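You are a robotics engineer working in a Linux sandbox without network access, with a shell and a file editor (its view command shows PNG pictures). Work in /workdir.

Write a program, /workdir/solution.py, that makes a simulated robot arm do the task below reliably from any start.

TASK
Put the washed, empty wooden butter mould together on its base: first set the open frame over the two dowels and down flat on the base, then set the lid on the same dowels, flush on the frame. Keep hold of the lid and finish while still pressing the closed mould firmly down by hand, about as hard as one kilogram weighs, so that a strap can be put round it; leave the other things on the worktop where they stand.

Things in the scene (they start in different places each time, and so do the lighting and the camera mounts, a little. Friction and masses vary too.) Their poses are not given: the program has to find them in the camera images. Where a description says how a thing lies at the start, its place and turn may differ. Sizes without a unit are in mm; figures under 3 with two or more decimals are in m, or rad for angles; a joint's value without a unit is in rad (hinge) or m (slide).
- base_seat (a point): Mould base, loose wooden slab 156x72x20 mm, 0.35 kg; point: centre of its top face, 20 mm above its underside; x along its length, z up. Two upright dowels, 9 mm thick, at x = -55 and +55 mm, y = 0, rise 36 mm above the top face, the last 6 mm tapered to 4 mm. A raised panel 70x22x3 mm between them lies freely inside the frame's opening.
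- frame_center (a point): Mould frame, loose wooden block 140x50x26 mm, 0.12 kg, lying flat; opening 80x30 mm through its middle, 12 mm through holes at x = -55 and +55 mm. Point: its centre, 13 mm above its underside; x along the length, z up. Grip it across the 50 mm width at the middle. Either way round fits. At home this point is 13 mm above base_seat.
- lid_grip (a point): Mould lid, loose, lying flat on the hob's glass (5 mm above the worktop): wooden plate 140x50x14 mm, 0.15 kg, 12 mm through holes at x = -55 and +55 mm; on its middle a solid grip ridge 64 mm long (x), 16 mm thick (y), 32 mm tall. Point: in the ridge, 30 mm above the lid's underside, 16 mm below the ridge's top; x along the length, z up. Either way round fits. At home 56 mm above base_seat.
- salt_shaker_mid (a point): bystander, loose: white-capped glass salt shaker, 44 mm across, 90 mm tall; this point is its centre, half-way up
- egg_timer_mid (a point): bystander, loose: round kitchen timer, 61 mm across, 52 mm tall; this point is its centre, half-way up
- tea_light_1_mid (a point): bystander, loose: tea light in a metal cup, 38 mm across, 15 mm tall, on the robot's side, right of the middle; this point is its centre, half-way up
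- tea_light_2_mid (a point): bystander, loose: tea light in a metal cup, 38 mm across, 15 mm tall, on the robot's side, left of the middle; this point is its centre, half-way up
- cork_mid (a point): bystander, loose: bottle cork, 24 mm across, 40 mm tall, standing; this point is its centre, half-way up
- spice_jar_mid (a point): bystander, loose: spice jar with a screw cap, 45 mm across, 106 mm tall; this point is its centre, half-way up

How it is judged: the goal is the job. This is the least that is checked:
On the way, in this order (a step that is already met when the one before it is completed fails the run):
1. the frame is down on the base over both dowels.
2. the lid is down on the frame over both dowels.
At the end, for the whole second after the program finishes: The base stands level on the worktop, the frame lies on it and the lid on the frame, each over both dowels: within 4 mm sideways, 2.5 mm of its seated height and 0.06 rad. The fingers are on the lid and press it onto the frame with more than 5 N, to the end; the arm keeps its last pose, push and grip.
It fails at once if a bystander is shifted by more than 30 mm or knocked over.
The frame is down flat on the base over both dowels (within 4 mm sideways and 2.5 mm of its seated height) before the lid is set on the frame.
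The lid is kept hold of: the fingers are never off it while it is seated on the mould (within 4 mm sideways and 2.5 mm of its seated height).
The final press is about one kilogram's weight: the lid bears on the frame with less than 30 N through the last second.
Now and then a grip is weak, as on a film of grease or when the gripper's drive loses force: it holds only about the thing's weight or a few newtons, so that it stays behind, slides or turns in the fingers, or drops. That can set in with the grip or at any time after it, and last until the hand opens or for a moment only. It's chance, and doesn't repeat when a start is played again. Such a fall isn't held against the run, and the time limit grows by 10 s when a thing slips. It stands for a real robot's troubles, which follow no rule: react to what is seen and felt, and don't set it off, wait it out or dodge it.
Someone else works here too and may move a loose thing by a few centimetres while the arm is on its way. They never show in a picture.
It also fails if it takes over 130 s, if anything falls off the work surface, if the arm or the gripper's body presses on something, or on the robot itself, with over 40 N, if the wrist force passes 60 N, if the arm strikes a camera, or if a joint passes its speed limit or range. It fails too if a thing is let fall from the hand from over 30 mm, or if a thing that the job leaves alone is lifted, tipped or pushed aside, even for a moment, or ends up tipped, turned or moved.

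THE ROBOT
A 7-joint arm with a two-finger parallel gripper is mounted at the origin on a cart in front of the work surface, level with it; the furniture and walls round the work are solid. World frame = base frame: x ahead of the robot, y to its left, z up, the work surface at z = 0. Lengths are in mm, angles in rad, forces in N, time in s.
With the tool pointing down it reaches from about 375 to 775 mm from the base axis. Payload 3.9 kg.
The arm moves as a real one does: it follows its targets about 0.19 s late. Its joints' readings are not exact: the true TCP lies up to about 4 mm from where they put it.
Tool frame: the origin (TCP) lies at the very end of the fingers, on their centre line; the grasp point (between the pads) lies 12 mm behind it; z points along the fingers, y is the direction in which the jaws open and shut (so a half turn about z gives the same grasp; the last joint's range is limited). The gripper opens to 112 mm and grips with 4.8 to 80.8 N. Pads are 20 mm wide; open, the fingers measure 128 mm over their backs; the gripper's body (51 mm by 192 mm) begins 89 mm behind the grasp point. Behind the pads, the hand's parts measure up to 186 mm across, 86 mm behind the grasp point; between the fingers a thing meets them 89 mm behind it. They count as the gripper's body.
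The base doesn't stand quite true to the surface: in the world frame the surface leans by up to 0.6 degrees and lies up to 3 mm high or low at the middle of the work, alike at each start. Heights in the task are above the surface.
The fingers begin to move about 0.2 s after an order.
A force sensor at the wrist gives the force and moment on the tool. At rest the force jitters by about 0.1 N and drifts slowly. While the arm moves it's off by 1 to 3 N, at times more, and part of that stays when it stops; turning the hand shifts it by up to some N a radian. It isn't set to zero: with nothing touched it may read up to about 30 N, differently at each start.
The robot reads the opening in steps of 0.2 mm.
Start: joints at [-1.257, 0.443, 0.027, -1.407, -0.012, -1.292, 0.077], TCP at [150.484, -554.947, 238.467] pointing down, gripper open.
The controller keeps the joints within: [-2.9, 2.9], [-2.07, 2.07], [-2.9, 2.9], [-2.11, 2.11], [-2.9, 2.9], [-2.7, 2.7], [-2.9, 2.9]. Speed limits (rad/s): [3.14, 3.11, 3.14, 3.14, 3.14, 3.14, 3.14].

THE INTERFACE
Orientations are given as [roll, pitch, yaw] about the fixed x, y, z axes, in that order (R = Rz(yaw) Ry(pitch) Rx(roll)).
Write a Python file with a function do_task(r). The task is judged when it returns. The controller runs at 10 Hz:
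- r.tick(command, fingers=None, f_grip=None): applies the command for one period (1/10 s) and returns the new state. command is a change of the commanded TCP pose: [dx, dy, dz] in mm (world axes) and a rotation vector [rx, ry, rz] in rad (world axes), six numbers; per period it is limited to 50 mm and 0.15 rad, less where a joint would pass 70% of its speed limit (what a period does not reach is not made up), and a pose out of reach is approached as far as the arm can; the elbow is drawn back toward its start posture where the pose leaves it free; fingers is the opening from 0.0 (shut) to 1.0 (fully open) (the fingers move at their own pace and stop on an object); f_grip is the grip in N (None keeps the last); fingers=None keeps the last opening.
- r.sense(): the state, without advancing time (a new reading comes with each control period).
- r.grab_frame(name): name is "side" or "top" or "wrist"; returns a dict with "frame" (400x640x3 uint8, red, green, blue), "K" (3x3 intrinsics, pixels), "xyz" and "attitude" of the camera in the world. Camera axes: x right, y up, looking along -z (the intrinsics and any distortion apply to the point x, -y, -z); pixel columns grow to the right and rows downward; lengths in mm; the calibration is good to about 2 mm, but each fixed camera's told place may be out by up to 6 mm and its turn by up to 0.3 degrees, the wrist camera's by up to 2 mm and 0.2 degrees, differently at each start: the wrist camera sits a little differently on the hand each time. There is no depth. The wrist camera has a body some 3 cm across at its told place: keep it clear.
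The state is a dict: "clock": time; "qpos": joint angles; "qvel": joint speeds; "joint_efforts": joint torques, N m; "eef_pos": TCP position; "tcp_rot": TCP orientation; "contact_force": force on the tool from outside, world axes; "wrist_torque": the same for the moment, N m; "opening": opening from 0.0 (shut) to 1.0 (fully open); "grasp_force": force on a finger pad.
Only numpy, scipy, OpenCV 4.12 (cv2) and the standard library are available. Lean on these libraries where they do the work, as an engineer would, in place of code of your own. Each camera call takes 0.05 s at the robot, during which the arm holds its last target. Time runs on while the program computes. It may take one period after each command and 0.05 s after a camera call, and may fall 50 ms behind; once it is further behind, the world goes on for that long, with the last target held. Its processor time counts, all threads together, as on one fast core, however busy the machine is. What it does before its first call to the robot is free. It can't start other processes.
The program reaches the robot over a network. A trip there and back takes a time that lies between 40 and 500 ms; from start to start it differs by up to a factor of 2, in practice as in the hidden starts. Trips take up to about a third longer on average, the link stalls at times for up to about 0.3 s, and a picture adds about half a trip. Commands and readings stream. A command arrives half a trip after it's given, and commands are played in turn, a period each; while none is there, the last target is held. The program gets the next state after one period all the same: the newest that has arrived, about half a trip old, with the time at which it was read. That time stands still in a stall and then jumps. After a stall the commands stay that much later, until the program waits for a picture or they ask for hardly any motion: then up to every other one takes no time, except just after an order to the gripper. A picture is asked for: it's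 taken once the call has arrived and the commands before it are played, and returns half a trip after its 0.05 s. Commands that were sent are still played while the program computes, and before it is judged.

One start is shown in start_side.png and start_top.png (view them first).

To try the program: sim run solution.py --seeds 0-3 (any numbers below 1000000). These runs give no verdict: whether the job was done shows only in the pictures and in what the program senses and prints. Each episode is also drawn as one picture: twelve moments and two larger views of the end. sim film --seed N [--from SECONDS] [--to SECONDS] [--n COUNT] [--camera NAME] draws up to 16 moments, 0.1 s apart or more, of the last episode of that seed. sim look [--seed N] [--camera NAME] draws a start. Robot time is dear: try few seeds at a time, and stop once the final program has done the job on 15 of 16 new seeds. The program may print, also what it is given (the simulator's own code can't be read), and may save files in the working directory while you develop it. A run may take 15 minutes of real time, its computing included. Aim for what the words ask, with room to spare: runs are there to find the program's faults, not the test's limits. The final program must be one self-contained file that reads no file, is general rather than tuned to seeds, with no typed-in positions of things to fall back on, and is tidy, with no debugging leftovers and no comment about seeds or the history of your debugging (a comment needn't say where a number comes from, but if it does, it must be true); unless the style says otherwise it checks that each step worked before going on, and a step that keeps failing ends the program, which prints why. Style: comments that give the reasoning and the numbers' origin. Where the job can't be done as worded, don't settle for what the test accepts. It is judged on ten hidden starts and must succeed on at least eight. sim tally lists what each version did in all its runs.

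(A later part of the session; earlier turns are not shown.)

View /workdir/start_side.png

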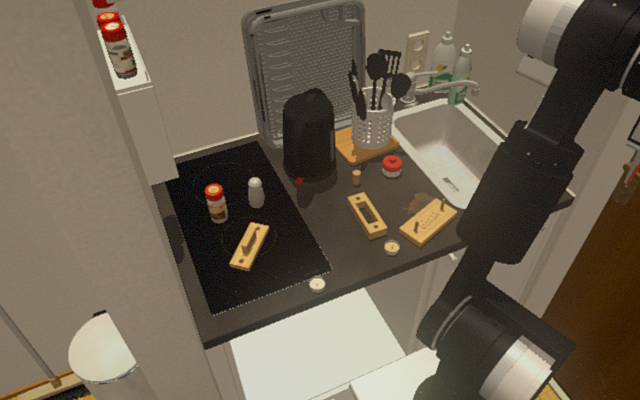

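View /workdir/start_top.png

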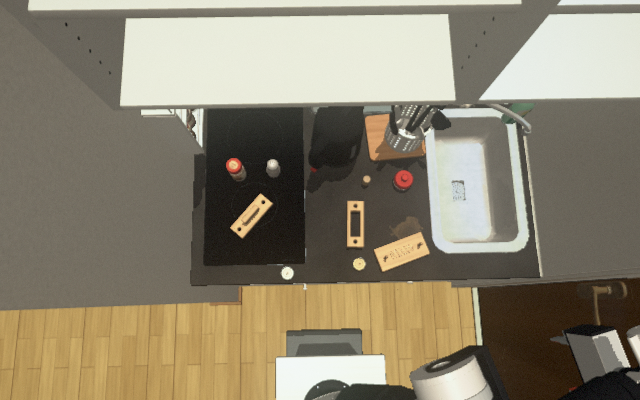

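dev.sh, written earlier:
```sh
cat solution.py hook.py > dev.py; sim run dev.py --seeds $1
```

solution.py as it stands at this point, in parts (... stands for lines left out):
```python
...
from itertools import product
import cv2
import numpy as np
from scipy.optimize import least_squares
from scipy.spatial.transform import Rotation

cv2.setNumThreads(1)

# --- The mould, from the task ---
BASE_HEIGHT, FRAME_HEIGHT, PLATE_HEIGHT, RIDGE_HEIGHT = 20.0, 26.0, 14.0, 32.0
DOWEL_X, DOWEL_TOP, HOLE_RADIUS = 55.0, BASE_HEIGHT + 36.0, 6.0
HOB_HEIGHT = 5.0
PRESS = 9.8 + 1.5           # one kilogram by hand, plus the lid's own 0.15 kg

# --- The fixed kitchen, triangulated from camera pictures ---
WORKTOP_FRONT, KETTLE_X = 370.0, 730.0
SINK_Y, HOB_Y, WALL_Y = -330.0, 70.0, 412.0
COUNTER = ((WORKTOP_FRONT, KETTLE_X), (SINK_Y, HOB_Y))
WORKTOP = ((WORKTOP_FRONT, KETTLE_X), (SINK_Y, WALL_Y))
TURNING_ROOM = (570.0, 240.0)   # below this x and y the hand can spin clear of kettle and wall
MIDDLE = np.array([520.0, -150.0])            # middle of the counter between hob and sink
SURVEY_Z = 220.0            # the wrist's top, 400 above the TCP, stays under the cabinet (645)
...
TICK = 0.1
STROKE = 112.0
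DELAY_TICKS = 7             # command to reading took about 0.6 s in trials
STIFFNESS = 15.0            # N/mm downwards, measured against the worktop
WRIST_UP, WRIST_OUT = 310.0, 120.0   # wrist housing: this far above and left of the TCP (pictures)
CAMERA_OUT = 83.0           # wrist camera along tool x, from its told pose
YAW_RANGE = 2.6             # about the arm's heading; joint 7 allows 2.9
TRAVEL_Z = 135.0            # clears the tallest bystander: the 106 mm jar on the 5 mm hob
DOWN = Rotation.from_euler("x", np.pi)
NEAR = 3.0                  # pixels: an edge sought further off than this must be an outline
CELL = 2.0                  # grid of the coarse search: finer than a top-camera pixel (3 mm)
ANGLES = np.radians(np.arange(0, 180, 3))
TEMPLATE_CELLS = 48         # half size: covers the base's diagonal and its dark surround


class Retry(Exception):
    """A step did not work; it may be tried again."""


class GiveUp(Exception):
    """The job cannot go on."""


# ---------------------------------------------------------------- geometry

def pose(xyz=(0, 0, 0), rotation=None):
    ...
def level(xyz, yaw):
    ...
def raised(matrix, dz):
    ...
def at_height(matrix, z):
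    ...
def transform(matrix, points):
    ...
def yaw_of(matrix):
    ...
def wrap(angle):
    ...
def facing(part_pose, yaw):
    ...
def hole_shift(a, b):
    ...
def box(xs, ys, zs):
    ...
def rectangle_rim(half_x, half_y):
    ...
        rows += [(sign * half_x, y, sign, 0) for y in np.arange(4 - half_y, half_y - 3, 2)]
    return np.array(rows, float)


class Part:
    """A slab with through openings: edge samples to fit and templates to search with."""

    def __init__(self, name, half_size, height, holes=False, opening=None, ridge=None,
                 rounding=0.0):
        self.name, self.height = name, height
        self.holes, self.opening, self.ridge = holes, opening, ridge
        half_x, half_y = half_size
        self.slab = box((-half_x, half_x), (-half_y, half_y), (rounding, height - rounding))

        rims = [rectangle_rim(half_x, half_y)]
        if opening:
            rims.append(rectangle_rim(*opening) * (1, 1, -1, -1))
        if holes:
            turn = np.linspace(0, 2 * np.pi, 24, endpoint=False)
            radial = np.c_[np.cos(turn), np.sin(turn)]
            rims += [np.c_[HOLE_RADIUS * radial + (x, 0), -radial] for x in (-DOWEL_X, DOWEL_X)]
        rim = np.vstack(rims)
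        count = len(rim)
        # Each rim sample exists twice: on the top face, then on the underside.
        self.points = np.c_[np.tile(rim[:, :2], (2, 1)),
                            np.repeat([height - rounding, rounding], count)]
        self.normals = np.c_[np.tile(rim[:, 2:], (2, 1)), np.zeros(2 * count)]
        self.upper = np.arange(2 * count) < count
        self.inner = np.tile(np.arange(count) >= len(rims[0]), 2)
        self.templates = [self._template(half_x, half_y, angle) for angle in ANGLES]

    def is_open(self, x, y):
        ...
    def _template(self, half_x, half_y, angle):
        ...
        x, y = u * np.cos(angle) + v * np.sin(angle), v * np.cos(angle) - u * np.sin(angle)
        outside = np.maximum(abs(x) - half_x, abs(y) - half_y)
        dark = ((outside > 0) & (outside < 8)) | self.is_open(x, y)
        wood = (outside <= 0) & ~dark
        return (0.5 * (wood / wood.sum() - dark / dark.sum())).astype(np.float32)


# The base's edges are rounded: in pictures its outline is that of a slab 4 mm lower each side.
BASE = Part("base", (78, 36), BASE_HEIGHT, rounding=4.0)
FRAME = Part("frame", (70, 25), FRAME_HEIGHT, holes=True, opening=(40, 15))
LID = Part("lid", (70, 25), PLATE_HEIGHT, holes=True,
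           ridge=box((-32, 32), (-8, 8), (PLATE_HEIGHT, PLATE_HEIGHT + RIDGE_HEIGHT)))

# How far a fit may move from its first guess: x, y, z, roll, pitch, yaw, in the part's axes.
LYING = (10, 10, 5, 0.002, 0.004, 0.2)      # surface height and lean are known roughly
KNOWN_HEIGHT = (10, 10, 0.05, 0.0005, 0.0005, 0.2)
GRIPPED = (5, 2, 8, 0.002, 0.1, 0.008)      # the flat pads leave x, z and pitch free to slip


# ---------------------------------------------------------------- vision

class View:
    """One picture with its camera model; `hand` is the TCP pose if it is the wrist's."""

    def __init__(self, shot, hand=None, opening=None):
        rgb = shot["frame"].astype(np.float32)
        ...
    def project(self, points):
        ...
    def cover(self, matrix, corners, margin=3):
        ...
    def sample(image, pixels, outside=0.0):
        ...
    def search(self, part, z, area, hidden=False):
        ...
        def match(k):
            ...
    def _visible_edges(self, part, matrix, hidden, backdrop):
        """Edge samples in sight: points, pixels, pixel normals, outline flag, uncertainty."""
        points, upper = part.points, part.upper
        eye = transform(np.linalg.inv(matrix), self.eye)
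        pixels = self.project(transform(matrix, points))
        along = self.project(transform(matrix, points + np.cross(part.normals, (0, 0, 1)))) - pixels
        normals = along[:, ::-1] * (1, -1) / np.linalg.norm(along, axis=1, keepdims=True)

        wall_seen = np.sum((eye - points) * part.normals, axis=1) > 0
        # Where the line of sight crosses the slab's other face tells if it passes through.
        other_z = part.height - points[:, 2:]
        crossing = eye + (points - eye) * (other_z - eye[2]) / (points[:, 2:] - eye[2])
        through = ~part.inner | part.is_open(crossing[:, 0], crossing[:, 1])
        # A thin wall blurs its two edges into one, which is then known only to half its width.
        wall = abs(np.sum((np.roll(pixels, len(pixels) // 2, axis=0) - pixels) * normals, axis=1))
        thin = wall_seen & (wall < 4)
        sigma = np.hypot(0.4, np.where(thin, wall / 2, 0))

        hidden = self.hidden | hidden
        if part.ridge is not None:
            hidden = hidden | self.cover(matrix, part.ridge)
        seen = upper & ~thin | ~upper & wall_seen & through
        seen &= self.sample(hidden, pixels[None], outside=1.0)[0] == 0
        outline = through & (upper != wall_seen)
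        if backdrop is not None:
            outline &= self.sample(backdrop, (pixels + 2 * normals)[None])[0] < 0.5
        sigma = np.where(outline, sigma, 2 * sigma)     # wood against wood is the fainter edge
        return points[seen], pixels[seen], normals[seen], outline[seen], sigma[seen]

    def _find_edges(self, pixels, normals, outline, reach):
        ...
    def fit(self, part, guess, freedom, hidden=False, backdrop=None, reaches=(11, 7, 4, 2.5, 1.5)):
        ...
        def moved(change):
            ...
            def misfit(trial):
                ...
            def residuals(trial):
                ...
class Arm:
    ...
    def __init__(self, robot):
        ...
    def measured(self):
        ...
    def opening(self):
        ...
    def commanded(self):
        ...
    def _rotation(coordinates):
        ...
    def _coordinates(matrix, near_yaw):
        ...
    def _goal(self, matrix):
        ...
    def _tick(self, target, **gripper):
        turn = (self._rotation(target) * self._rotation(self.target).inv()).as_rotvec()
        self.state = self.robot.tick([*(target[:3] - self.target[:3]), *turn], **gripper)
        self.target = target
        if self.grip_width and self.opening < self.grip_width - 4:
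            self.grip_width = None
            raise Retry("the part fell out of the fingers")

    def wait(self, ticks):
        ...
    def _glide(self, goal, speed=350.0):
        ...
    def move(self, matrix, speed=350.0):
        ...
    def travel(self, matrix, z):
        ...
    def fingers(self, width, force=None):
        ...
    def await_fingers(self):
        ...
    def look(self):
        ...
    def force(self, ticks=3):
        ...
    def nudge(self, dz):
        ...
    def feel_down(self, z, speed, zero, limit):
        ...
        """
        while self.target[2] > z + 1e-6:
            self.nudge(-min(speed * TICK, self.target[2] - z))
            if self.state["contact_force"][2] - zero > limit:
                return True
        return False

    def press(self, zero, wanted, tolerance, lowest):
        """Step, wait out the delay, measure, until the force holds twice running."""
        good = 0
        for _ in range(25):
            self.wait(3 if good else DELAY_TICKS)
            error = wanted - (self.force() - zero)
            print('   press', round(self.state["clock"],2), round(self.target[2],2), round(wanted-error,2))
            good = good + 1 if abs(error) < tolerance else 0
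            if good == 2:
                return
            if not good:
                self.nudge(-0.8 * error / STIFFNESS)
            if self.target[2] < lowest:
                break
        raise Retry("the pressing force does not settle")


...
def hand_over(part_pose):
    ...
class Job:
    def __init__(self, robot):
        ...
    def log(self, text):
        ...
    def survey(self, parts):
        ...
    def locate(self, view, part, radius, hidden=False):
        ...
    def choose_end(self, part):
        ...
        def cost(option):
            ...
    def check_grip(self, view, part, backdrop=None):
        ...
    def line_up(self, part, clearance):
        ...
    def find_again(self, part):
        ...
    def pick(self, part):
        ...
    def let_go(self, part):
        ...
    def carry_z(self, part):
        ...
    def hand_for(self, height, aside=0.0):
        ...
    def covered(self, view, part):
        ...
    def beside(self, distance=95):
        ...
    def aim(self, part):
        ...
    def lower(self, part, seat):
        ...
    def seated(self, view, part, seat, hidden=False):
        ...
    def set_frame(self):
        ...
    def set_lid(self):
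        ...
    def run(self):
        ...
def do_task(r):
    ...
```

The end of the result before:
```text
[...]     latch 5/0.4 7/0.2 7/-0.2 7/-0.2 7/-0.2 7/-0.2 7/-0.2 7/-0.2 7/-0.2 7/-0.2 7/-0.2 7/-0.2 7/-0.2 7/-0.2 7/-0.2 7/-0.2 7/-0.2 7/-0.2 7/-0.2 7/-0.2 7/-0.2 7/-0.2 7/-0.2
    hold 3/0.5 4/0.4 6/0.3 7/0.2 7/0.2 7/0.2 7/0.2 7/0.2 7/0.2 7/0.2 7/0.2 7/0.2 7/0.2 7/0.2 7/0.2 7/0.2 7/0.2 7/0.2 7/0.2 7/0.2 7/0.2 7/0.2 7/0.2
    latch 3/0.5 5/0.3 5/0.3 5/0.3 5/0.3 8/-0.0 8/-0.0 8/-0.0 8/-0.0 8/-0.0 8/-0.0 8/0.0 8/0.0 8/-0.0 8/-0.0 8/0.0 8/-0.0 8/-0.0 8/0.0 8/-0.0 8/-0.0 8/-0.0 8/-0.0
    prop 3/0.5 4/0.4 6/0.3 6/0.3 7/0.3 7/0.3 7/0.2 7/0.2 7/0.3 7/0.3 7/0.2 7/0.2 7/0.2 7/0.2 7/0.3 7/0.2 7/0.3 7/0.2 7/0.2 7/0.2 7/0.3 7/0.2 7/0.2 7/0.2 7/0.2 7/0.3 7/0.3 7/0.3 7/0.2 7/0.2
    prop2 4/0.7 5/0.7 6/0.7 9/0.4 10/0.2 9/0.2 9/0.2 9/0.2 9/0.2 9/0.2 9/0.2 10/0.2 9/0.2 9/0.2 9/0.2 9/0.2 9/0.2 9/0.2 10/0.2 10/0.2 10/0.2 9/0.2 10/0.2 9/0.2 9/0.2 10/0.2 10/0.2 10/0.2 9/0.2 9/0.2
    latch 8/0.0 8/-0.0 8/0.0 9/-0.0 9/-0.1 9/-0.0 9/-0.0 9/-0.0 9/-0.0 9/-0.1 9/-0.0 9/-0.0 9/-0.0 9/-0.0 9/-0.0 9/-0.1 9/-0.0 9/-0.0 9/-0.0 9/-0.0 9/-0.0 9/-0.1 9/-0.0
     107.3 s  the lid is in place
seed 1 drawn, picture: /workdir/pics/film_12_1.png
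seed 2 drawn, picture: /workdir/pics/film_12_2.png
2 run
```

```bash
cd /workdir; python3 - <<'E'
s=open('solution.py').read()
def rep(a,b):
    global s
    assert s.count(a)==1,a
    s=s.replace(a,b)
a=s.index("# The base's edges are rounded");b=s.index("# ---------------------------------------------------------------- vision")
s=s[:a]+'''# The base's edges are rounded: its outline fits a slab that is 4 mm thinner on each face.
BASE = Part("base", (78, 36), BASE_HEIGHT, rounding=4.0)
FRAMED_BASE = Part("base", (78, 36), BASE_HEIGHT, rounding=4.0,
                   on_top=box((-70, 70), (-25, 25), (BASE_HEIGHT, BASE_HEIGHT + FRAME_HEIGHT)))
FRAME = Part("frame", (70, 25), FRAME_HEIGHT, holes=True, opening=(40, 15))
LID = Part("lid", (70, 25), PLATE_HEIGHT, holes=True,
           on_top=box((-32, 32), (-8, 8), (PLATE_HEIGHT, PLATE_HEIGHT + RIDGE_HEIGHT)))

GRIP_WIDTH = {FRAME: 50.0, LID: 16.0}
# 15 N slips at about 28 N (measured), which protects the frame if it meets a dowel tip.
# The lid's grip must be able to carry the press by friction alone.
GRIP_FORCE = {FRAME: 15.0, LID: 25.0}
LIGHT_GRIP = 5.0            # the least the gripper gives: a part slides in it at about 10 N
JAW_MARGIN = 16.0           # 8 a side covers the camera's error and spares the neighbours
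SEAT = {FRAME: BASE_HEIGHT, LID: BASE_HEIGHT + FRAME_HEIGHT}
# The frame passes over the dowels and the 52 mm timer; the lid has to leave the hob.
CARRY_Z = {FRAME: 80.0, LID: TRAVEL_Z + PLATE_HEIGHT}

# How far a fit may move from its first guess: x, y, z, roll, pitch, yaw, in the part's axes.
LYING = (10, 10, 5, 0.002, 0.004, 0.2)
PROPPED = (10, 10, 15, 0.2, 0.2, 0.2)       # fallen with one side on something
KNOWN_HEIGHT = (10, 10, 0.05, 0.0005, 0.0005, 0.2)
HELD = (5, 2, 8, 0.002, 0.001, 0.008)
HELD_TURNED = (5, 2, 8, 0.002, 0.1, 0.008)  # the flat pads let a part turn only in pitch
ON_DOWELS = (1, 1, 2, 0.003, 0.02, 0.01)
CONFIRMED = 0.7             # share of outline: right fits had 0.78 to 1 in trials, wrong ones 0.6


'''+s[b:]
s=s.replace("ridge=None","on_top=None").replace("self.ridge = holes, opening, ridge","self.on_top = holes, opening, on_top").replace("part.ridge","part.on_top")
rep('''class GiveUp(Exception):''','''class Dropped(Retry):
    """The part has left the fingers."""


class GiveUp(Exception):''')
rep('raise Retry("the part fell out of the fingers")','raise Dropped("the part fell out of the fingers")')
import re
s=re.sub(r"\n *print\('   .*","",s)
a=s.index("    def press(self");
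s=s[:a]+'''    def height(self):
        return self.state["eef_pos"][2]

    def press(self, zero, wanted):
        """Build the force up from below; returns it once it has been steady for 1.5 s.

        In trials the joints stuck: a target over 0.4 mm below the hand made the force creep
        up, and easing off took some 4 mm. So the target is kept just below the measured
        height, by an amount that shrinks as the force arrives, and is then left alone.
        """
        bias, recent = 0.0, []
        for _ in range(120):
            force = self.state["contact_force"][2] - zero
            recent = recent[-14:] + [force]
            if len(recent) == 15 and np.ptp(recent) < 1.5 and np.mean(recent) > wanted - 1.2:
                break
            lack = wanted - np.mean(recent[-2:])
            if lack > 1.0:
                bias = min(bias + 0.01 * (lack < 5), 0.3)
                self.nudge(self.height() - min(0.1 * lack + bias, 0.8) - self.target[2])
            else:
                self.nudge(max(self.height() - 0.25 - self.target[2], 0.0))
        return float(np.mean(recent))


# ---------------------------------------------------------------- the job

def hand_over(part_pose, height):
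    """Hand pose `height` above a part's origin, jaws across it, leaning off the wall if near.

    Both the wrist housing and the gripper's 192 x 51 body, 101 above the TCP, need room.
    """
    y, along, fingers = part_pose[1, 3], part_pose[:3, 0], -part_pose[:3, 2]
    body = 96 * abs(along[0]) + 26 * abs(along[1])
    lean = max((y + WRIST_OUT + 12 - WALL_Y) / WRIST_UP, (y + body + 3 - WALL_Y) / 101)
    if lean > 0:
        lean = min(lean, 0.3)
        fingers = np.array([0, np.sin(lean), -np.cos(lean)])
    jaws = np.cross(fingers, along)
    jaws /= np.linalg.norm(jaws)
    hand = part_pose @ pose((0, 0, height))
    hand[:3, :3] = np.c_[np.cross(jaws, fingers), jaws, fingers]
    return hand


class Job:
    def __init__(self, robot):
        self.robot = robot
        self.arm = Arm(robot)
        self.park = self.arm.commanded      # out of the top camera's way
        self.where = {}                     # last known pose of each part
        self.base_model = BASE              # FRAMED_BASE once the frame is on
        self.surface_z = None               # of the counter, measured at the frame
        self.in_hand = None                 # pose of the held part in the tool frame
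        self.grasped_at = None

    def log(self, text):
        print(f"{self.arm.state['clock']:6.1f} s  {text}")

    # --- finding things ---

    def survey(self, parts):
        """Rough poses from the top camera; each part found is masked for the next."""
        view = View(self.robot.grab_frame("top"))
        taken = False
        for part in parts:
            z, area = (HOB_HEIGHT, WORKTOP) if part is LID else (0.0, COUNTER)
            found, score = view.search(part, z, area, taken)
            if score < 0.4:                 # parts in plain sight scored over 0.55
                raise GiveUp(f"the {part.name} is not to be seen")
            self.where[part] = at_height(found, self.where.get(part, found)[2, 3])
            taken = taken | view.cover(found, part.slab, margin=1)

    def locate(self, view, part, radius):
        """Find the frame or lid near its last known pose and update that; False if not seen."""
        last = self.where[part]
        base = view.cover(self.where[BASE], np.vstack([BASE.slab, self.base_model.outer]), 1)
        z = HOB_HEIGHT if last[1, 3] > HOB_Y else 0.0
        rough, _ = view.search(part, z, last[:2, 3:] + (-radius, radius), base)
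        rough = facing(rough, yaw_of(last))
        found, support = view.fit(part, rough, LYING, backdrop=base)
        found = level(found[:3, 3], yaw_of(found))
        if support < 0.85:
            propped, its_support = view.fit(part, raised(rough, 8), PROPPED, backdrop=base)
            if its_support > max(support + 0.15, 0.8):
                found, support = propped, its_support
        if support >= CONFIRMED:
            self.where[part] = found
        return support >= CONFIRMED

    def locate_base(self, view, guess, hidden=False):
        """Fit the base and update its pose; False if not seen.

        Half of it may be hidden, too little to judge its height by, so that is kept.
        """
        found, support = view.fit(self.base_model, guess, KNOWN_HEIGHT, hidden)
        if support >= CONFIRMED:
            self.where[BASE] = level((*found[:2, 3], guess[2, 3]), yaw_of(found))
        return support >= CONFIRMED

    def find_again(self, part):
        """Look from higher up, then, with the arm out of the way, through the top camera."""
        arm = self.arm
        arm.move(at_height(arm.commanded, SURVEY_Z))
        if not self.locate(arm.look(), part, 200):
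            arm.travel(self.park, SURVEY_Z)
            self.survey([BASE, part])
        raise Retry(f"the {part.name} was not where expected")

    def choose_end(self, part):
        """Either way round fits: take the one that suits joint 7 and the wrist camera."""
        def cost(option):
            heading = np.arctan2(option[1, 3], option[0, 3])
            twist = wrap(yaw_of(option) - heading)
            camera_x, camera_y = option[:2, 3] + CAMERA_OUT * option[:2, 0]
            # One unit is a radian of turning. The camera should keep 70 mm from kettle and
            # wall, and stay over the worktop, as the wooden floor spoils outlines.
            crowded = max(camera_x + 70 - KETTLE_X, camera_y + 70 - WALL_Y, 0)
            return (100 * (abs(twist) > YAW_RANGE) + abs(heading + twist - self.arm.target[3])
                    + crowded / 10 + max(WORKTOP_FRONT + 30 - camera_x, 0) / 20)

        lies = self.where[part]
        self.where[part] = min((lies, facing(lies, yaw_of(lies) + np.pi)), key=cost)

    def check_grip(self, view, part, allowed, backdrop=None):
        """Measure the held part in the hand; it may have moved by `allowed` at its holes."""
        expected = view.hand @ self.in_hand
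        found, support = view.fit(part, expected, HELD_TURNED, backdrop=backdrop)
        # Pitch reads only to about 0.025 from above, so believe no turn smaller than twice that.
        if abs(found[:3, 0] @ expected[:3, 2]) < 0.05:
            found, support = view.fit(part, expected, HELD, backdrop=backdrop)
        slip = np.linalg.norm(hole_shift(found, expected), axis=1).max()
        if support < 0.6 or slip > allowed:
            raise Retry(f"the {part.name} has slipped in the fingers")
        self.in_hand = np.linalg.inv(view.hand) @ found

    # --- picking up ---

    def line_up(self, part):
        """Bring the open fingers 12 mm over the part until a close look finds it unmoved."""
        arm = self.arm
        self.choose_end(part)
        arm.travel(at_height(hand_over(self.where[part], 0), TRAVEL_Z), TRAVEL_Z)
        if not self.locate(arm.look(), part, 90):
            self.find_again(part)
        for _ in range(4):
            if abs(wrap(yaw_of(self.where[part]) - arm.target[3])) > 0.1:
                self.choose_end(part)
            before = self.where[part]
            hover = hand_over(before, part.outer[:, 2].max() + 12)
            far = np.linalg.norm(hover[:2, 3] - arm.target[:2]) > 15
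            if far or abs(wrap(yaw_of(hover) - arm.target[3])) > 0.2:
                arm.travel(hover, TRAVEL_Z)
            else:
                arm.move(hover)
            if not self.locate(arm.look(), part, 70):
                raise Retry(f"lost sight of the {part.name}")
            if abs(hole_shift(self.where[part], before)[:, :2]).max() < 5:
                return
            self.log(f"the {part.name} has been moved")
        raise Retry(f"the {part.name} does not stay in its place")

    def reach_lid(self):
        """Rest the fingertips on the plate beside the ridge: later they carry the press."""
        arm = self.arm
        zero = arm.force()
        # Leaning jaws are centred half-way up the ridge, and their lowest corner lands first.
        hand = hand_over(self.where[LID], PLATE_HEIGHT + RIDGE_HEIGHT / 2)
        hand = hand @ pose((0, 0, RIDGE_HEIGHT / 2))
        tilt = abs(self.where[LID][:3, 2] @ hand[:3, :2])
        hand = raised(hand, tilt @ (10, (GRIP_WIDTH[LID] + JAW_MARGIN) / 2 + 8))
        arm.move(raised(hand, 3.5), speed=80)
        arm.wait(DELAY_TICKS)               # braking shows in the force reading
        if not arm.feel_down(hand[2, 3] - 6, 2.0, zero, 2.5):
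            raise Retry("the fingertips did not find the lid's plate")
        arm.nudge(arm.height() - arm.target[2])

    def pick(self, part):
        arm = self.arm
        arm.fingers(GRIP_WIDTH[part] + JAW_MARGIN)
        self.line_up(part)
        if part is LID:
            self.reach_lid()
        else:
            # The grasp point, 12 behind the tips, is then near the middle of the frame's side.
            arm.move(hand_over(self.where[FRAME], 7), speed=80)
        arm.fingers(0, GRIP_FORCE[FRAME])   # gently: leaning jaws roll the part on its edge
        arm.await_fingers()
        if abs(arm.opening - GRIP_WIDTH[part]) > 6:
            raise Retry(f"the fingers closed to {arm.opening:.1f} mm on the {part.name}")

        # The jaws centre the part and square it, except in pitch.
        self.grasped_at = arm.commanded
        held = np.linalg.inv(arm.measured()) @ self.where[part]
        pitch = Rotation.from_euler("y", np.arctan2(-held[2, 0], held[0, 0]))
        self.in_hand = pose((held[0, 3], 0, held[2, 3]), pitch * DOWN)
        arm.grip_width = GRIP_WIDTH[part]
        arm.move(raised(arm.commanded, 15), speed=60)
        arm.fingers(0, GRIP_FORCE[part])
        self.check_grip(arm.look(), part, 7)

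    def recover(self, part):
        """After a failed step: lay the part back if it is still held, and clear the hand."""
        arm = self.arm
        try:
            if arm.grip_width:
                over = raised(self.grasped_at, 25)
                if np.linalg.norm(over[:2, 3] - arm.target[:2]) > 5:
                    arm.travel(over, CARRY_Z[part])
                arm.fingers(0, LIGHT_GRIP)  # a slipped part slides back as it lands
                arm.move(raised(self.grasped_at, 2), speed=30)
        except Dropped as problem:
            self.note(part, problem)
        self.release(part)
        arm.move(at_height(arm.commanded, TRAVEL_Z))

    def release(self, part):
        """Open the fingers, unless they are empty: then they may be inside the frame."""
        arm = self.arm
        arm.grip_width = None
        if arm.opening > GRIP_WIDTH[part] - 4:
            arm.fingers(GRIP_WIDTH[part] + JAW_MARGIN)
            arm.await_fingers()

    def note(self, part, problem):
        self.log(f"{part.name}: {problem}")
        if isinstance(problem, Dropped):
            below = self.arm.measured() @ self.in_hand
            self.where[part] = level((*below[:2, 3], 0), yaw_of(below))

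    # --- setting on the dowels ---

    def hand_for(self, height, aside=0.0):
        """Hand pose that holds the part `height` above the base's underside, over the dowels."""
        return self.where[BASE] @ pose((0, aside, height)) @ np.linalg.inv(self.in_hand)

    def beside(self, distance):
        """The two hand poses to the sides of the base, the one with more room round it first."""
        options = [self.hand_for(DOWEL_TOP + 12, aside) for aside in (-distance, distance)]
        return sorted(options, key=lambda hand: np.linalg.norm((hand[:2, 3] - MIDDLE) / (1, 2)))

    def aim(self, part):
        """Carry the part to just over the dowel tips and centre its holes on them."""
        arm = self.arm
        self.choose_end(BASE)
        for attempt in range(4):
            # From 95 mm aside, base and held part both stand clear against the dark counter.
            stop = self.beside(95)[0]
            arm.travel(stop, max(arm.target[2], CARRY_Z[part]))
            view = arm.look()
            base = self.where[BASE]
            hidden = view.cover(view.hand @ self.in_hand, part.outer)
            rough, score = view.search(BASE, base[2, 3], base[:2, 3:] + (-80, 80), hidden)
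            rough = facing(rough, yaw_of(base))
            seen = self.locate_base(view, rough, hidden) or self.locate_base(view, base, hidden)
            if not seen and score > 0.3:    # pushed under the hand: step aside from there
                self.where[BASE] = rough
            self.check_grip(view, part, 8, view.cover(self.where[BASE], self.base_model.outer))
            if not seen:
                continue
            if abs(wrap(yaw_of(self.where[BASE]) - yaw_of(base))) > 0.1:
                self.choose_end(BASE)

            base = self.where[BASE]
            arm.travel(self.hand_for(DOWEL_TOP + 7), self.hand_for(DOWEL_TOP + 12)[2, 3])
            view = arm.look()
            seen = self.locate_base(view, base, view.cover(view.hand @ self.in_hand, part.outer))
            if seen and abs(hole_shift(self.where[BASE], base)).max() < 5:
                return
            self.log("the base has been moved")
        raise Retry("the base could not be measured")

    def lower(self, part):
        """Feel the part down the dowels; returns the free hand's force reading, None if caught."""
        arm = self.arm
        arm.move(self.hand_for(DOWEL_TOP + 4))
        zero = arm.force(6)
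        seat_z = self.hand_for(SEAT[part])[2, 3]
        if part is FRAME:
            # Slowly past the tips, and until a frame that fell would still be between the pads.
            stages = ((17, 5.0, 6.0), (3, 15.0, 6.0), (-4, 1.5, 3.0))
        else:
            stages = ((3, 3.0, 6.0), (-8, 1.0, 2.5))
        touched = any(arm.feel_down(seat_z + above, speed, zero, limit)
                      for above, speed, limit in stages)
        if part is LID and arm.height() - seat_z > SEAT_TOLERANCE:
            # On the dowel tips, or seated after sliding out? A light grip yields only if it slid.
            arm.fingers(0, LIGHT_GRIP)
            arm.wait(DELAY_TICKS)
            arm.feel_down(seat_z, 1.5, zero, 15.0)
            arm.fingers(0, GRIP_FORCE[LID])
        high = arm.height() - seat_z
        if high > SEAT_TOLERANCE:
            self.log(f"the {part.name} caught {high:.0f} mm above its seat")
            arm.move(self.hand_for(DOWEL_TOP + 12), speed=60)
            return None
        if touched and part is FRAME:
            self.where[BASE] = raised(self.where[BASE], high)    # touch beats sight for height
        return zero

    def set_on_dowels(self, part):
        for _ in range(2):
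            self.aim(part)
            zero = self.lower(part)
            if zero is not None:
                return zero
        raise Retry("it does not go over the dowels")

    def frame_is_seated(self):
        """Seen from the side, the frame's far edge stands out past the base by its height."""
        for stop in self.beside(115):
            self.arm.travel(stop, stop[2, 3])
            view = self.arm.look()
            base, base_support = view.fit(FRAMED_BASE, self.where[BASE], KNOWN_HEIGHT)
            home = raised(base, BASE_HEIGHT)
            found, support = view.fit(FRAME, home, ON_DOWELS,
                                      backdrop=view.cover(base, BASE.slab, 0), reaches=(4, 2.5, 1.5))
            if min(support, base_support) > 0.6 and abs(hole_shift(found, home)).max() < 3:
                return True
        return False

    def set_frame(self):
        arm = self.arm
        self.pick(FRAME)
        if self.surface_z is None:
            self.surface_z = self.where[FRAME][2, 3]
            self.where[BASE] = at_height(self.where[BASE], self.surface_z)
        try:
            self.set_on_dowels(FRAME)
            arm.nudge(arm.height() - arm.target[2] + 0.5)
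        except Dropped as problem:
            if np.linalg.norm((arm.measured() - self.hand_for(0))[:2, 3]) > 10:
                raise
            self.note(FRAME, problem)       # right over the dowels: it may have slid home
        self.release(FRAME)
        if not self.frame_is_seated():
            self.where[FRAME] = self.where[BASE]
            raise Retry("it is not down on the base")
        self.base_model = FRAMED_BASE

    def set_lid(self):
        """From its first touch on the frame the lid is never let go, whatever happens."""
        arm = self.arm
        self.pick(LID)
        zero = self.set_on_dowels(LID)
        force = arm.press(zero, PRESS)
        for _ in range(2):
            if force < PRESS + 4:
                break
            # The joints give no fine release, so unload fully and come down again.
            touch_z = arm.height()
            arm.move(at_height(arm.commanded, touch_z + 5), speed=15)
            arm.wait(DELAY_TICKS)
            arm.move(at_height(arm.commanded, touch_z + 1.5), speed=10)
            arm.feel_down(touch_z - 2, 0.7, zero, 2.0)
            force = arm.press(zero, PRESS)
        high = arm.height() - self.hand_for(SEAT[LID])[2, 3]
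        if high > SEAT_TOLERANCE or abs(force - PRESS) > 4:
            raise GiveUp(f"the lid bears {force:.1f} N, {high:.1f} mm above its seat")
        self.log(f"the lid bears on the frame with {force:.1f} N, {high:+.1f} mm off its expected height")

    def run(self):
        self.survey([BASE, FRAME, LID])
        for part, step in ((FRAME, self.set_frame), (LID, self.set_lid)):
            for _ in range(5):
                try:
                    step()
                    self.log(f"the {part.name} is in place")
                    break
                except Retry as problem:
                    self.note(part, problem)
                    self.recover(part)
            else:
                raise GiveUp(f"the {part.name} could not be put in place in five tries")


def do_task(r):
    try:
        Job(r).run()
    except GiveUp as reason:
        print(f"Stopped: {reason}")
'''
rep("(rounding, height - rounding))\n","(rounding, height - rounding))\n        self.outer = self.slab if on_top is None else np.vstack([self.slab, on_top])\n")
rep("np.vstack([BASE.slab, self.base_model.outer])","self.base_model.outer")
rep("HOB_HEIGHT = 5.0\n","HOB_HEIGHT = 5.0\nSEAT_TOLERANCE = 3.0        # a part caught on a dowel's tip or taper stands 4 mm high or more\n")
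open('solution.py','w').write(s)
E
cat >> hook.py <<'E'
_fit=View.fit
def fit(self,part,guess,freedom,*a,**k):
    m,s=_fit(self,part,guess,freedom,*a,**k)
    nm={LYING:'ly',PROPPED:'PROP',KNOWN_HEIGHT:'kh',HELD:'held',HELD_TURNED:'turn',ON_DOWELS:'dow'}[freedom]
    if nm in('held','turn'):
        h=np.linalg.inv(self.hand)@m
        if nm=='held' or abs(h[2,0])>.04 or s<.8: print('     ',nm,part.name,h[:3,3].round(1),round(h[2,0],3),round(h[1,0],3),round(s,2))
    else: print('     ',nm,part.name,m[:3,3].round(1),round(yaw_of(m),3),m[:2,2].round(2) if nm=='PROP' else '',round(s,2))
    return m,s
View.fit=fit
_lower=Job.lower
def lower(self,part):
    z=self.hand_for(SEAT[part])[2,3];o=_lower(self,part);print('      contact',round(self.arm.height()-z,2),'t',round(self.arm.state['clock'],1));return o
Job.lower=lower
E
rm data/v_*; bash dev.sh 1,10,3,4
```

```text
seed 1: ran (62.45 s, 0.26 s of it while the program computed)
  peaks (forces smoothed over 0.04 s; joint_speed as a share of its limit): {'wrist_N': 17.45, 'joint_speed': 0.25}
  printed:
    ID f591
          ly frame [ 472.2 -183.6   -0.1] -0.772  0.83
          PROP frame [ 472.2 -183.6   -0.1] -0.772 [0. 0.] 0.84
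          ly frame [ 472.5 -183.9    0. ] -0.773  0.94
          held frame [ 0.2 -2.2  7.2] -0.0 -0.0 0.99
          kh base [589.8 -79.9   0. ] 0.704  0.96
          held frame [ 0.1 -2.2  7.2] -0.0 -0.001 0.93
          kh base [588.5 -80.1   0. ] 0.705  1.0
          contact 0.84 t 26.3
          kh base [589.4 -78.8   0.9] 0.706  0.99
          dow frame [589.1 -78.4  21.2] 0.706  1.0
      30.1 s  the frame is in place
          ly lid [615.3 252.    6.7] 1.552  0.98
          ly lid [615.7 252.2   6.6] 1.555  1.0
          held lid [ 0.2 -2.2 13.6] 0.001 -0.001 1.0
          kh base [589.3 -79.    0.9] 0.705  1.0
          held lid [ 0.1 -2.3 14.1] 0.001 0.001 0.71
          kh base [588.3 -79.9   0.9] 0.705  1.0
          contact -0.03 t 59.0
      60.7 s  the lid bears on the frame with 13.8 N, -0.1 mm off its expected height
      60.7 s  the lid is in place
seed 10: ran (117.15 s, 1.49 s of it while the program computed)
  peaks (forces smoothed over 0.04 s; joint_speed as a share of its limit): {'wrist_N': 11.21, 'joint_speed': 0.42}
  printed:
    ID 73b7
          ly frame [443.5 -63.8  -1.7] -1.405  0.91
          ly frame [443.5 -64.1  -1.5] -1.406  0.99
          held frame [-0.1 -2.1  7.3] -0.0 -0.0 1.0
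          kh base [ 591.8 -121.4   -1.5] 0.005  0.65
          kh base [ 591.8 -121.4   -1.5] 0.005  0.65
          held frame [-0.1 -2.2  7.5] 0.0 -0.001 0.88
          kh base [ 591.9 -121.4   -1.5] 0.005  0.65
          kh base [ 591.9 -121.4   -1.5] 0.005  0.65
          held frame [-0.1 -2.2  7.4] 0.0 -0.001 0.89
          kh base [ 591.9 -121.4   -1.5] 0.005  0.65
          kh base [ 591.9 -121.4   -1.5] 0.005  0.65
          held frame [-0.1 -2.2  7.5] 0.001 -0.002 0.9
          kh base [ 591.9 -121.4   -1.5] 0.005  0.65
          kh base [ 591.9 -121.4   -1.5] 0.005  0.65
          held frame [-0.1 -2.2  7.4] 0.001 -0.002 0.9
      20.9 s  frame: the base could not be measured
          ly frame [445.6 -63.7  -1.4] -1.406  0.83
          PROP frame [445.6 -63.9  -1.1] -1.406 [-0.    0.01] 0.82
          ly frame [445.6 -63.8  -1.5] -1.406  0.99
          held frame [-0.1 -2.1  7.4] -0.0 -0.0 1.0
          kh base [ 591.8 -121.3   -1.5] 0.006  0.65
          kh base [ 591.8 -121.3   -1.5] 0.006  0.65
          held frame [-0.2 -2.2  7.6] 0.0 -0.001 0.88
          kh base [ 591.9 -121.4   -1.5] 0.005  0.65
          kh base [ 591.9 -121.4   -1.5] 0.005  0.65
          held frame [-0.2 -2.2  7.6] 0.0 -0.001 0.9
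          kh base [ 591.9 -121.3   -1.5] 0.006  0.65
          kh base [ 591.9 -121.3   -1.5] 0.006  0.65
          held frame [-0.2 -2.2  7.7] 0.001 -0.002 0.88
          kh base [ 591.8 -121.3   -1.5] 0.005  0.65
          kh base [ 591.8 -121.3   -1.5] 0.005  0.65
          held frame [-0.2 -2.2  7.7] 0.001 -0.002 0.88
      43.1 s  frame: the base could not be measured
          ly frame [447.7 -63.2  -1.6] -1.405  0.89
          ly frame [447.7 -63.5  -1.5] -1.405  0.96
          held frame [-0.1 -2.1  7.5] -0.0 -0.0 0.99
          kh base [ 591.9 -121.4   -1.5] 0.005  0.65
          kh base [ 591.9 -121.4   -1.5] 0.005  0.65
          held frame [-0.2 -2.2  7.7] 0.0 -0.001 0.88
          kh base [ 591.8 -121.3   -1.5] 0.005  0.65
          kh base [ 591.8 -121.3   -1.5] 0.005  0.65
          held frame [-0.2 -2.2  7.7] 0.0 -0.001 0.9
          kh base [ 591.8 -121.4   -1.5] 0.005  0.65
          kh base [ 591.8 -121.4   -1.5] 0.005  0.65
          held frame [-0.2 -2.2  7.6] 0.001 -0.001 0.89
          kh base [ 591.8 -121.3   -1.5] 0.006  0.65
          kh base [ 591.8 -121.3   -1.5] 0.006  0.65
          held frame [-0.2 -2.3  7.7] 0.001 -0.001 0.89
      65.1 s  frame: the base could not be measured
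          ly frame [449.8 -62.9  -1.7] -1.405  0.89
          ly frame [449.8 -63.1  -1.5] -1.405  0.97
          held frame [-0.  -2.1  8. ] 0.0 -0.001 0.99
          kh base [ 591.9 -121.4   -1.5] 0.006  0.65
          kh base [ 591.9 -121.4   -1.5] 0.006  0.65
          held frame [-0.1 -2.2  8.6] 0.001 -0.002 0.89
          kh base [ 591.9 -121.4   -1.5] 0.005  0.65
          kh base [ 591.9 -121.4   -1.5] 0.005  0.65
          held frame [-0.1 -2.2  8.6] 0.001 -0.001 0.89
          kh base [ 592.  -121.4   -1.5] 0.007  0.65
          kh base [ 592.  -121.4   -1.5] 0.007  0.65
          held frame [-0.1 -2.2  8.6] 0.001 -0.001 0.89
          kh base [ 591.9 -121.3   -1.5] 0.006  0.65
          kh base [ 591.9 -121.3   -1.5] 0.006  0.65
          held frame [-0.1 -2.2  8.5] 0.001 -0.002 0.9
      87.1 s  frame: the base could not be measured
          ly frame [451.8 -62.5  -1.7] -1.405  0.89
          ly frame [451.8 -62.7  -1.4] -1.405  0.97
          held frame [ 0.  -2.1  7.3] 0.0 0.0 1.0
          kh base [ 591.8 -121.4   -1.5] 0.006  0.64
          kh base [ 591.8 -121.4   -1.5] 0.006  0.64
          held frame [-0.1 -2.2  7.7] 0.0 -0.001 0.89
          kh base [ 591.9 -121.4   -1.5] 0.006  0.65
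          kh base [ 591.9 -121.4   -1.5] 0.006  0.65
          held frame [-0.1 -2.2  7.7] 0.0 -0.001 0.89
          kh base [ 591.9 -121.4   -1.5] 0.006  0.65
          kh base [ 591.9 -121.4   -1.5] 0.006  0.65
          held frame [-0.1 -2.2  7.7] 0.001 -0.001 0.89
          kh base [ 591.8 -121.3   -1.5] 0.005  0.65
          kh base [ 591.8 -121.3   -1.5] 0.005  0.65
          held frame [-0.1 -2.3  7.7] 0.001 -0.001 0.89
     109.1 s  frame: the base could not be measured
    Stopped: the frame could not be put in place in five tries
seed 3: ran (103.22 s, 1.6 s of it while the program computed)
  peaks (forces smoothed over 0.04 s; joint_speed as a share of its limit): {'wrist_N': 30.32, 'joint_speed': 0.46}; upsets: ['mould_frame was moved 25 mm at 3.2 s']
  printed:
    ID efe4
          ly frame [ 470.4 -224.6    1.1] -2.474  0.9
          ly frame [ 470.7 -224.4    1. ] -2.475  0.91
          held frame [ 0.3 -1.   7. ] -0.0 -0.0 0.89
          kh base [610.  -88.8   1. ] -0.973  0.64
          kh base [610.  -88.8   1. ] -0.973  0.65
          held frame [ 0.1 -1.   7.1] 0.0 -0.001 0.98
          kh base [610.1 -89.    1. ] -0.974  0.67
          kh base [610.1 -89.    1. ] -0.973  0.67
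          held frame [ 0.1 -1.   7.2] 0.001 -0.001 0.98
          kh base [610.  -88.8   1. ] -0.974  0.66
          kh base [610.  -88.8   1. ] -0.974  0.66
          held frame [ 0.2 -1.   7.1] 0.001 -0.001 0.98
          kh base [610.  -88.8   1. ] -0.974  0.67
          kh base [610.  -88.8   1. ] -0.974  0.67
          held frame [ 0.1 -1.   7.2] 0.001 -0.002 0.98
      21.6 s  frame: the base could not be measured
          ly frame [ 471.2 -225.3    1.2] -2.475  0.93
          ly frame [ 471.  -225.5    1. ] -2.476  0.91
          held frame [ 0.5 -1.1  7.2] -0.001 -0.0 0.99
      35.1 s  frame: the part fell out of the fingers
          ly frame [ 470.7 -225.8    0.9] -2.476  0.94
          ly frame [ 470.4 -226.     1. ] -2.475  0.9
          held frame [ 0.1 -1.1  7.1] -0.0 0.0 0.92
          kh base [610.  -88.9   1. ] -0.974  0.66
          kh base [610.  -88.9   1. ] -0.974  0.66
          held frame [-0.  -1.1  7.3] -0.0 -0.0 0.99
          kh base [610.1 -89.    1. ] -0.974  0.66
          kh base [610. -89.   1.] -0.973  0.66
          held frame [-0.  -1.1  7.3] 0.0 -0.001 0.99
          kh base [610.  -88.8   1. ] -0.974  0.67
          kh base [610.  -88.8   1. ] -0.974  0.67
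          held frame [-0.  -1.1  7.3] 0.001 -0.001 0.99
          kh base [609.9 -88.8   1. ] -0.974  0.68
          kh base [609.9 -88.8   1. ] -0.974  0.68
          held frame [-0.1 -1.1  7.5] 0.001 -0.001 0.99
      52.0 s  frame: the base could not be measured
      55.6 s  frame: the part fell out of the fingers
          ly frame [ 467.1 -223.1    1.1] -2.48  0.87
          ly frame [ 467.  -223.2    0.9] -2.481  0.91
          held frame [ 0.1 -1.1  7. ] -0.0 0.001 0.91
          kh base [610.  -88.9   1. ] -0.974  0.66
          kh base [610.  -88.9   1. ] -0.974  0.66
          held frame [-0.  -1.1  7.2] 0.0 -0.0 0.98
          kh base [610. -89.   1.] -0.974  0.66
          kh base [610. -89.   1.] -0.974  0.66
          held frame [-0.1 -1.1  7.3] 0.001 -0.0 0.99
          kh base [610.  -88.8   1. ] -0.974  0.67
          kh base [610.  -88.8   1. ] -0.974  0.67
          held frame [-0.1 -1.1  7.3] 0.001 -0.001 0.99
          kh base [610.  -88.8   1. ] -0.974  0.67
          kh base [610.  -88.8   1. ] -0.974  0.67
          held frame [-0.1 -1.1  7.3] 0.001 -0.001 0.99
      72.7 s  frame: the base could not be measured
          ly frame [ 467.7 -224.     1.1] -2.48  0.93
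          ly frame [ 467.5 -224.1    0.9] -2.481  0.91
          held frame [ 0.4 -1.1  7.2] -0.002 0.0 0.99
          kh base [610.  -88.9   1. ] -0.974  0.67
          kh base [610.  -88.9   1. ] -0.974  0.67
          held frame [ 0.3 -1.1  7.3] -0.001 -0.001 0.99
          kh base [610.  -88.9   1. ] -0.974  0.65
          kh base [610.  -88.9   1. ] -0.974  0.66
          held frame [ 0.3 -1.1  7.3] -0.001 -0.001 0.99
          kh base [610.  -88.8   1. ] -0.974  0.67
          kh base [610.  -88.8   1. ] -0.974  0.67
          held frame [ 0.3 -1.1  7.3] -0.001 -0.001 0.99
          kh base [610.  -88.8   1. ] -0.974  0.66
          kh base [610.  -88.8   1. ] -0.974  0.66
          held frame [ 0.2 -1.1  7.3] -0.001 -0.001 0.99
      95.2 s  frame: the base could not be measured
    Stopped: the frame could not be put in place in five tries
seed 4: ran (97.22 s, 1.33 s of it while the program computed)
  peaks (forces smoothed over 0.04 s; joint_speed as a share of its limit): {'wrist_N': 11.18, 'joint_speed': 0.4}
  printed:
    ID 5195
          ly frame [ 511.7 -103.4   -1.4] -2.119  0.84
          PROP frame [ 512.7 -103.3   -2.8] -2.118 [-0.03 -0.  ] 0.9
          ly frame [ 511.7 -103.6   -1.8] -2.118  0.83
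          PROP frame [ 511.7 -103.5   -1.9] -2.118 [-0.   -0.01] 0.84
          turn frame [-2.8 -0.8 10.2] 0.215 0.0 0.65
      11.7 s  frame: the frame has slipped in the fingers
          ly frame [ 514.9 -105.8   -1.6] -2.117  0.87
          ly frame [ 514.8 -106.1   -1.8] -2.116  0.83
          PROP frame [ 514.7 -106.    -1.9] -2.116 [-0.   -0.01] 0.83
          held frame [ 0.2 -0.7  7.1] -0.001 -0.002 0.91
          kh base [ 550.8 -232.5   -1.8] -2.757  0.27
          kh base [ 551.6 -230.9   -1.8] -2.813  0.39
          held frame [ 0.2 -0.7  6.9] -0.0 -0.003 0.87
          kh base [ 550.2 -232.4   -1.8] -2.76  0.25
          kh base [ 549.6 -231.6   -1.8] -2.812  0.38
          held frame [ 0.2 -0.7  6.9] 0.0 -0.002 0.88
          kh base [ 550.1 -232.3   -1.8] -2.757  0.24
          kh base [ 550.1 -232.3   -1.8] -2.757  0.24
          held frame [ 0.3 -0.7  6.8] 0.001 -0.003 0.89
          kh base [ 549.5 -231.6   -1.8] -2.812  0.38
          kh base [ 549.5 -231.6   -1.8] -2.812  0.38
          held frame [ 0.2 -0.7  6.8] 0.001 -0.003 0.89
      30.1 s  frame: the base could not be measured
          ly frame [ 514.8 -106.1   -1.6] -2.116  0.86
          ly frame [ 514.8 -106.3   -1.8] -2.115  0.85
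          held frame [ 0.2 -0.7  7. ] -0.0 -0.002 0.93
          kh base [ 549.5 -231.5   -1.8] -2.813  0.39
          kh base [ 549.5 -231.5   -1.8] -2.813  0.39
          held frame [ 0.2 -0.7  6.9] 0.0 -0.002 0.88
          kh base [ 549.9 -232.4   -1.8] -2.759  0.25
          kh base [ 549.9 -232.4   -1.8] -2.759  0.25
          held frame [ 0.3 -0.7  6.8] 0.0 -0.003 0.88
          kh base [ 550.  -232.5   -1.8] -2.755  0.28
          kh base [ 550.  -232.5   -1.8] -2.755  0.28
          held frame [ 0.3 -0.7  6.8] 0.001 -0.003 0.88
          kh base [ 549.3 -231.7   -1.8] -2.812  0.38
          kh base [ 549.3 -231.7   -1.8] -2.812  0.38
          held frame [ 0.2 -0.7  6.8] 0.001 -0.003 0.88
      50.8 s  frame: the base could not be measured
          ly frame [ 514.8 -106.2   -1.7] -2.115  0.86
          ly frame [ 514.7 -106.5   -1.8] -2.114  0.85
          PROP frame [ 515.  -106.5   -2.1] -2.114 [-0.01 -0.  ] 0.86
          held frame [ 0.1 -0.7  7. ] -0.0 -0.001 0.93
          kh base [ 549.3 -231.6   -1.8] -2.813  0.39
          kh base [ 549.3 -231.6   -1.8] -2.813  0.39
          held frame [ 0.2 -0.7  6.7] 0.0 -0.002 0.89
          kh base [ 549.9 -232.4   -1.8] -2.755  0.27
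          kh base [ 549.9 -232.4   -1.8] -2.755  0.27
          held frame [ 0.2 -0.7  6.8] 0.001 -0.003 0.9
          kh base [ 550.  -232.2   -1.8] -2.755  0.26
          kh base [ 550.  -232.2   -1.8] -2.755  0.26
          held frame [ 0.1 -0.7  6.8] 0.001 -0.003 0.9
          kh base [ 550.  -232.5   -1.8] -2.756  0.26
          kh base [ 550.  -232.5   -1.8] -2.756  0.26
          held frame [ 0.1 -0.7  6.8] 0.001 -0.003 0.9
      71.2 s  frame: the base could not be measured
          ly frame [ 514.8 -106.5   -1.7] -2.114  0.86
          ly frame [ 514.8 -106.6   -1.8] -2.113  0.84
          PROP frame [ 514.9 -106.6   -2. ] -2.113 [-0.01 -0.  ] 0.84
          held frame [ 0.3 -0.7  7.2] -0.0 -0.001 0.92
          kh base [ 549.2 -231.6   -1.8] -2.813  0.39
          kh base [ 549.2 -231.6   -1.8] -2.813  0.39
          held frame [ 0.3 -0.7  7. ] -0.0 -0.002 0.87
          kh base [ 549.6 -231.6   -1.8] -2.812  0.39
          kh base [ 549.6 -231.6   -1.8] -2.812  0.39
          held frame [ 0.3 -0.7  7. ] 0.0 -0.002 0.87
          kh base [ 549.5 -231.6   -1.8] -2.813  0.4
          kh base [ 549.5 -231.6   -1.8] -2.813  0.4
          held frame [ 0.3 -0.7  6.9] 0.0 -0.002 0.89
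          kh base [ 549.7 -231.6   -1.8] -2.812  0.38
          kh base [ 549.7 -231.6   -1.8] -2.812  0.38
          held frame [ 0.2 -0.7  7. ] 0.001 -0.002 0.89
      91.8 s  frame: the base could not be measured
      94.6 s  frame: the part fell out of the fingers
    Stopped: the frame could not be put in place in five tries
seed 1 drawn, picture: /workdir/pics/film_16_1.png
seed 3 drawn, picture: /workdir/pics/film_16_3.png
seed 4 drawn, picture: /workdir/pics/film_16_4.png
seed 10 drawn, picture: /workdir/pics/film_16_10.png
4 run
```

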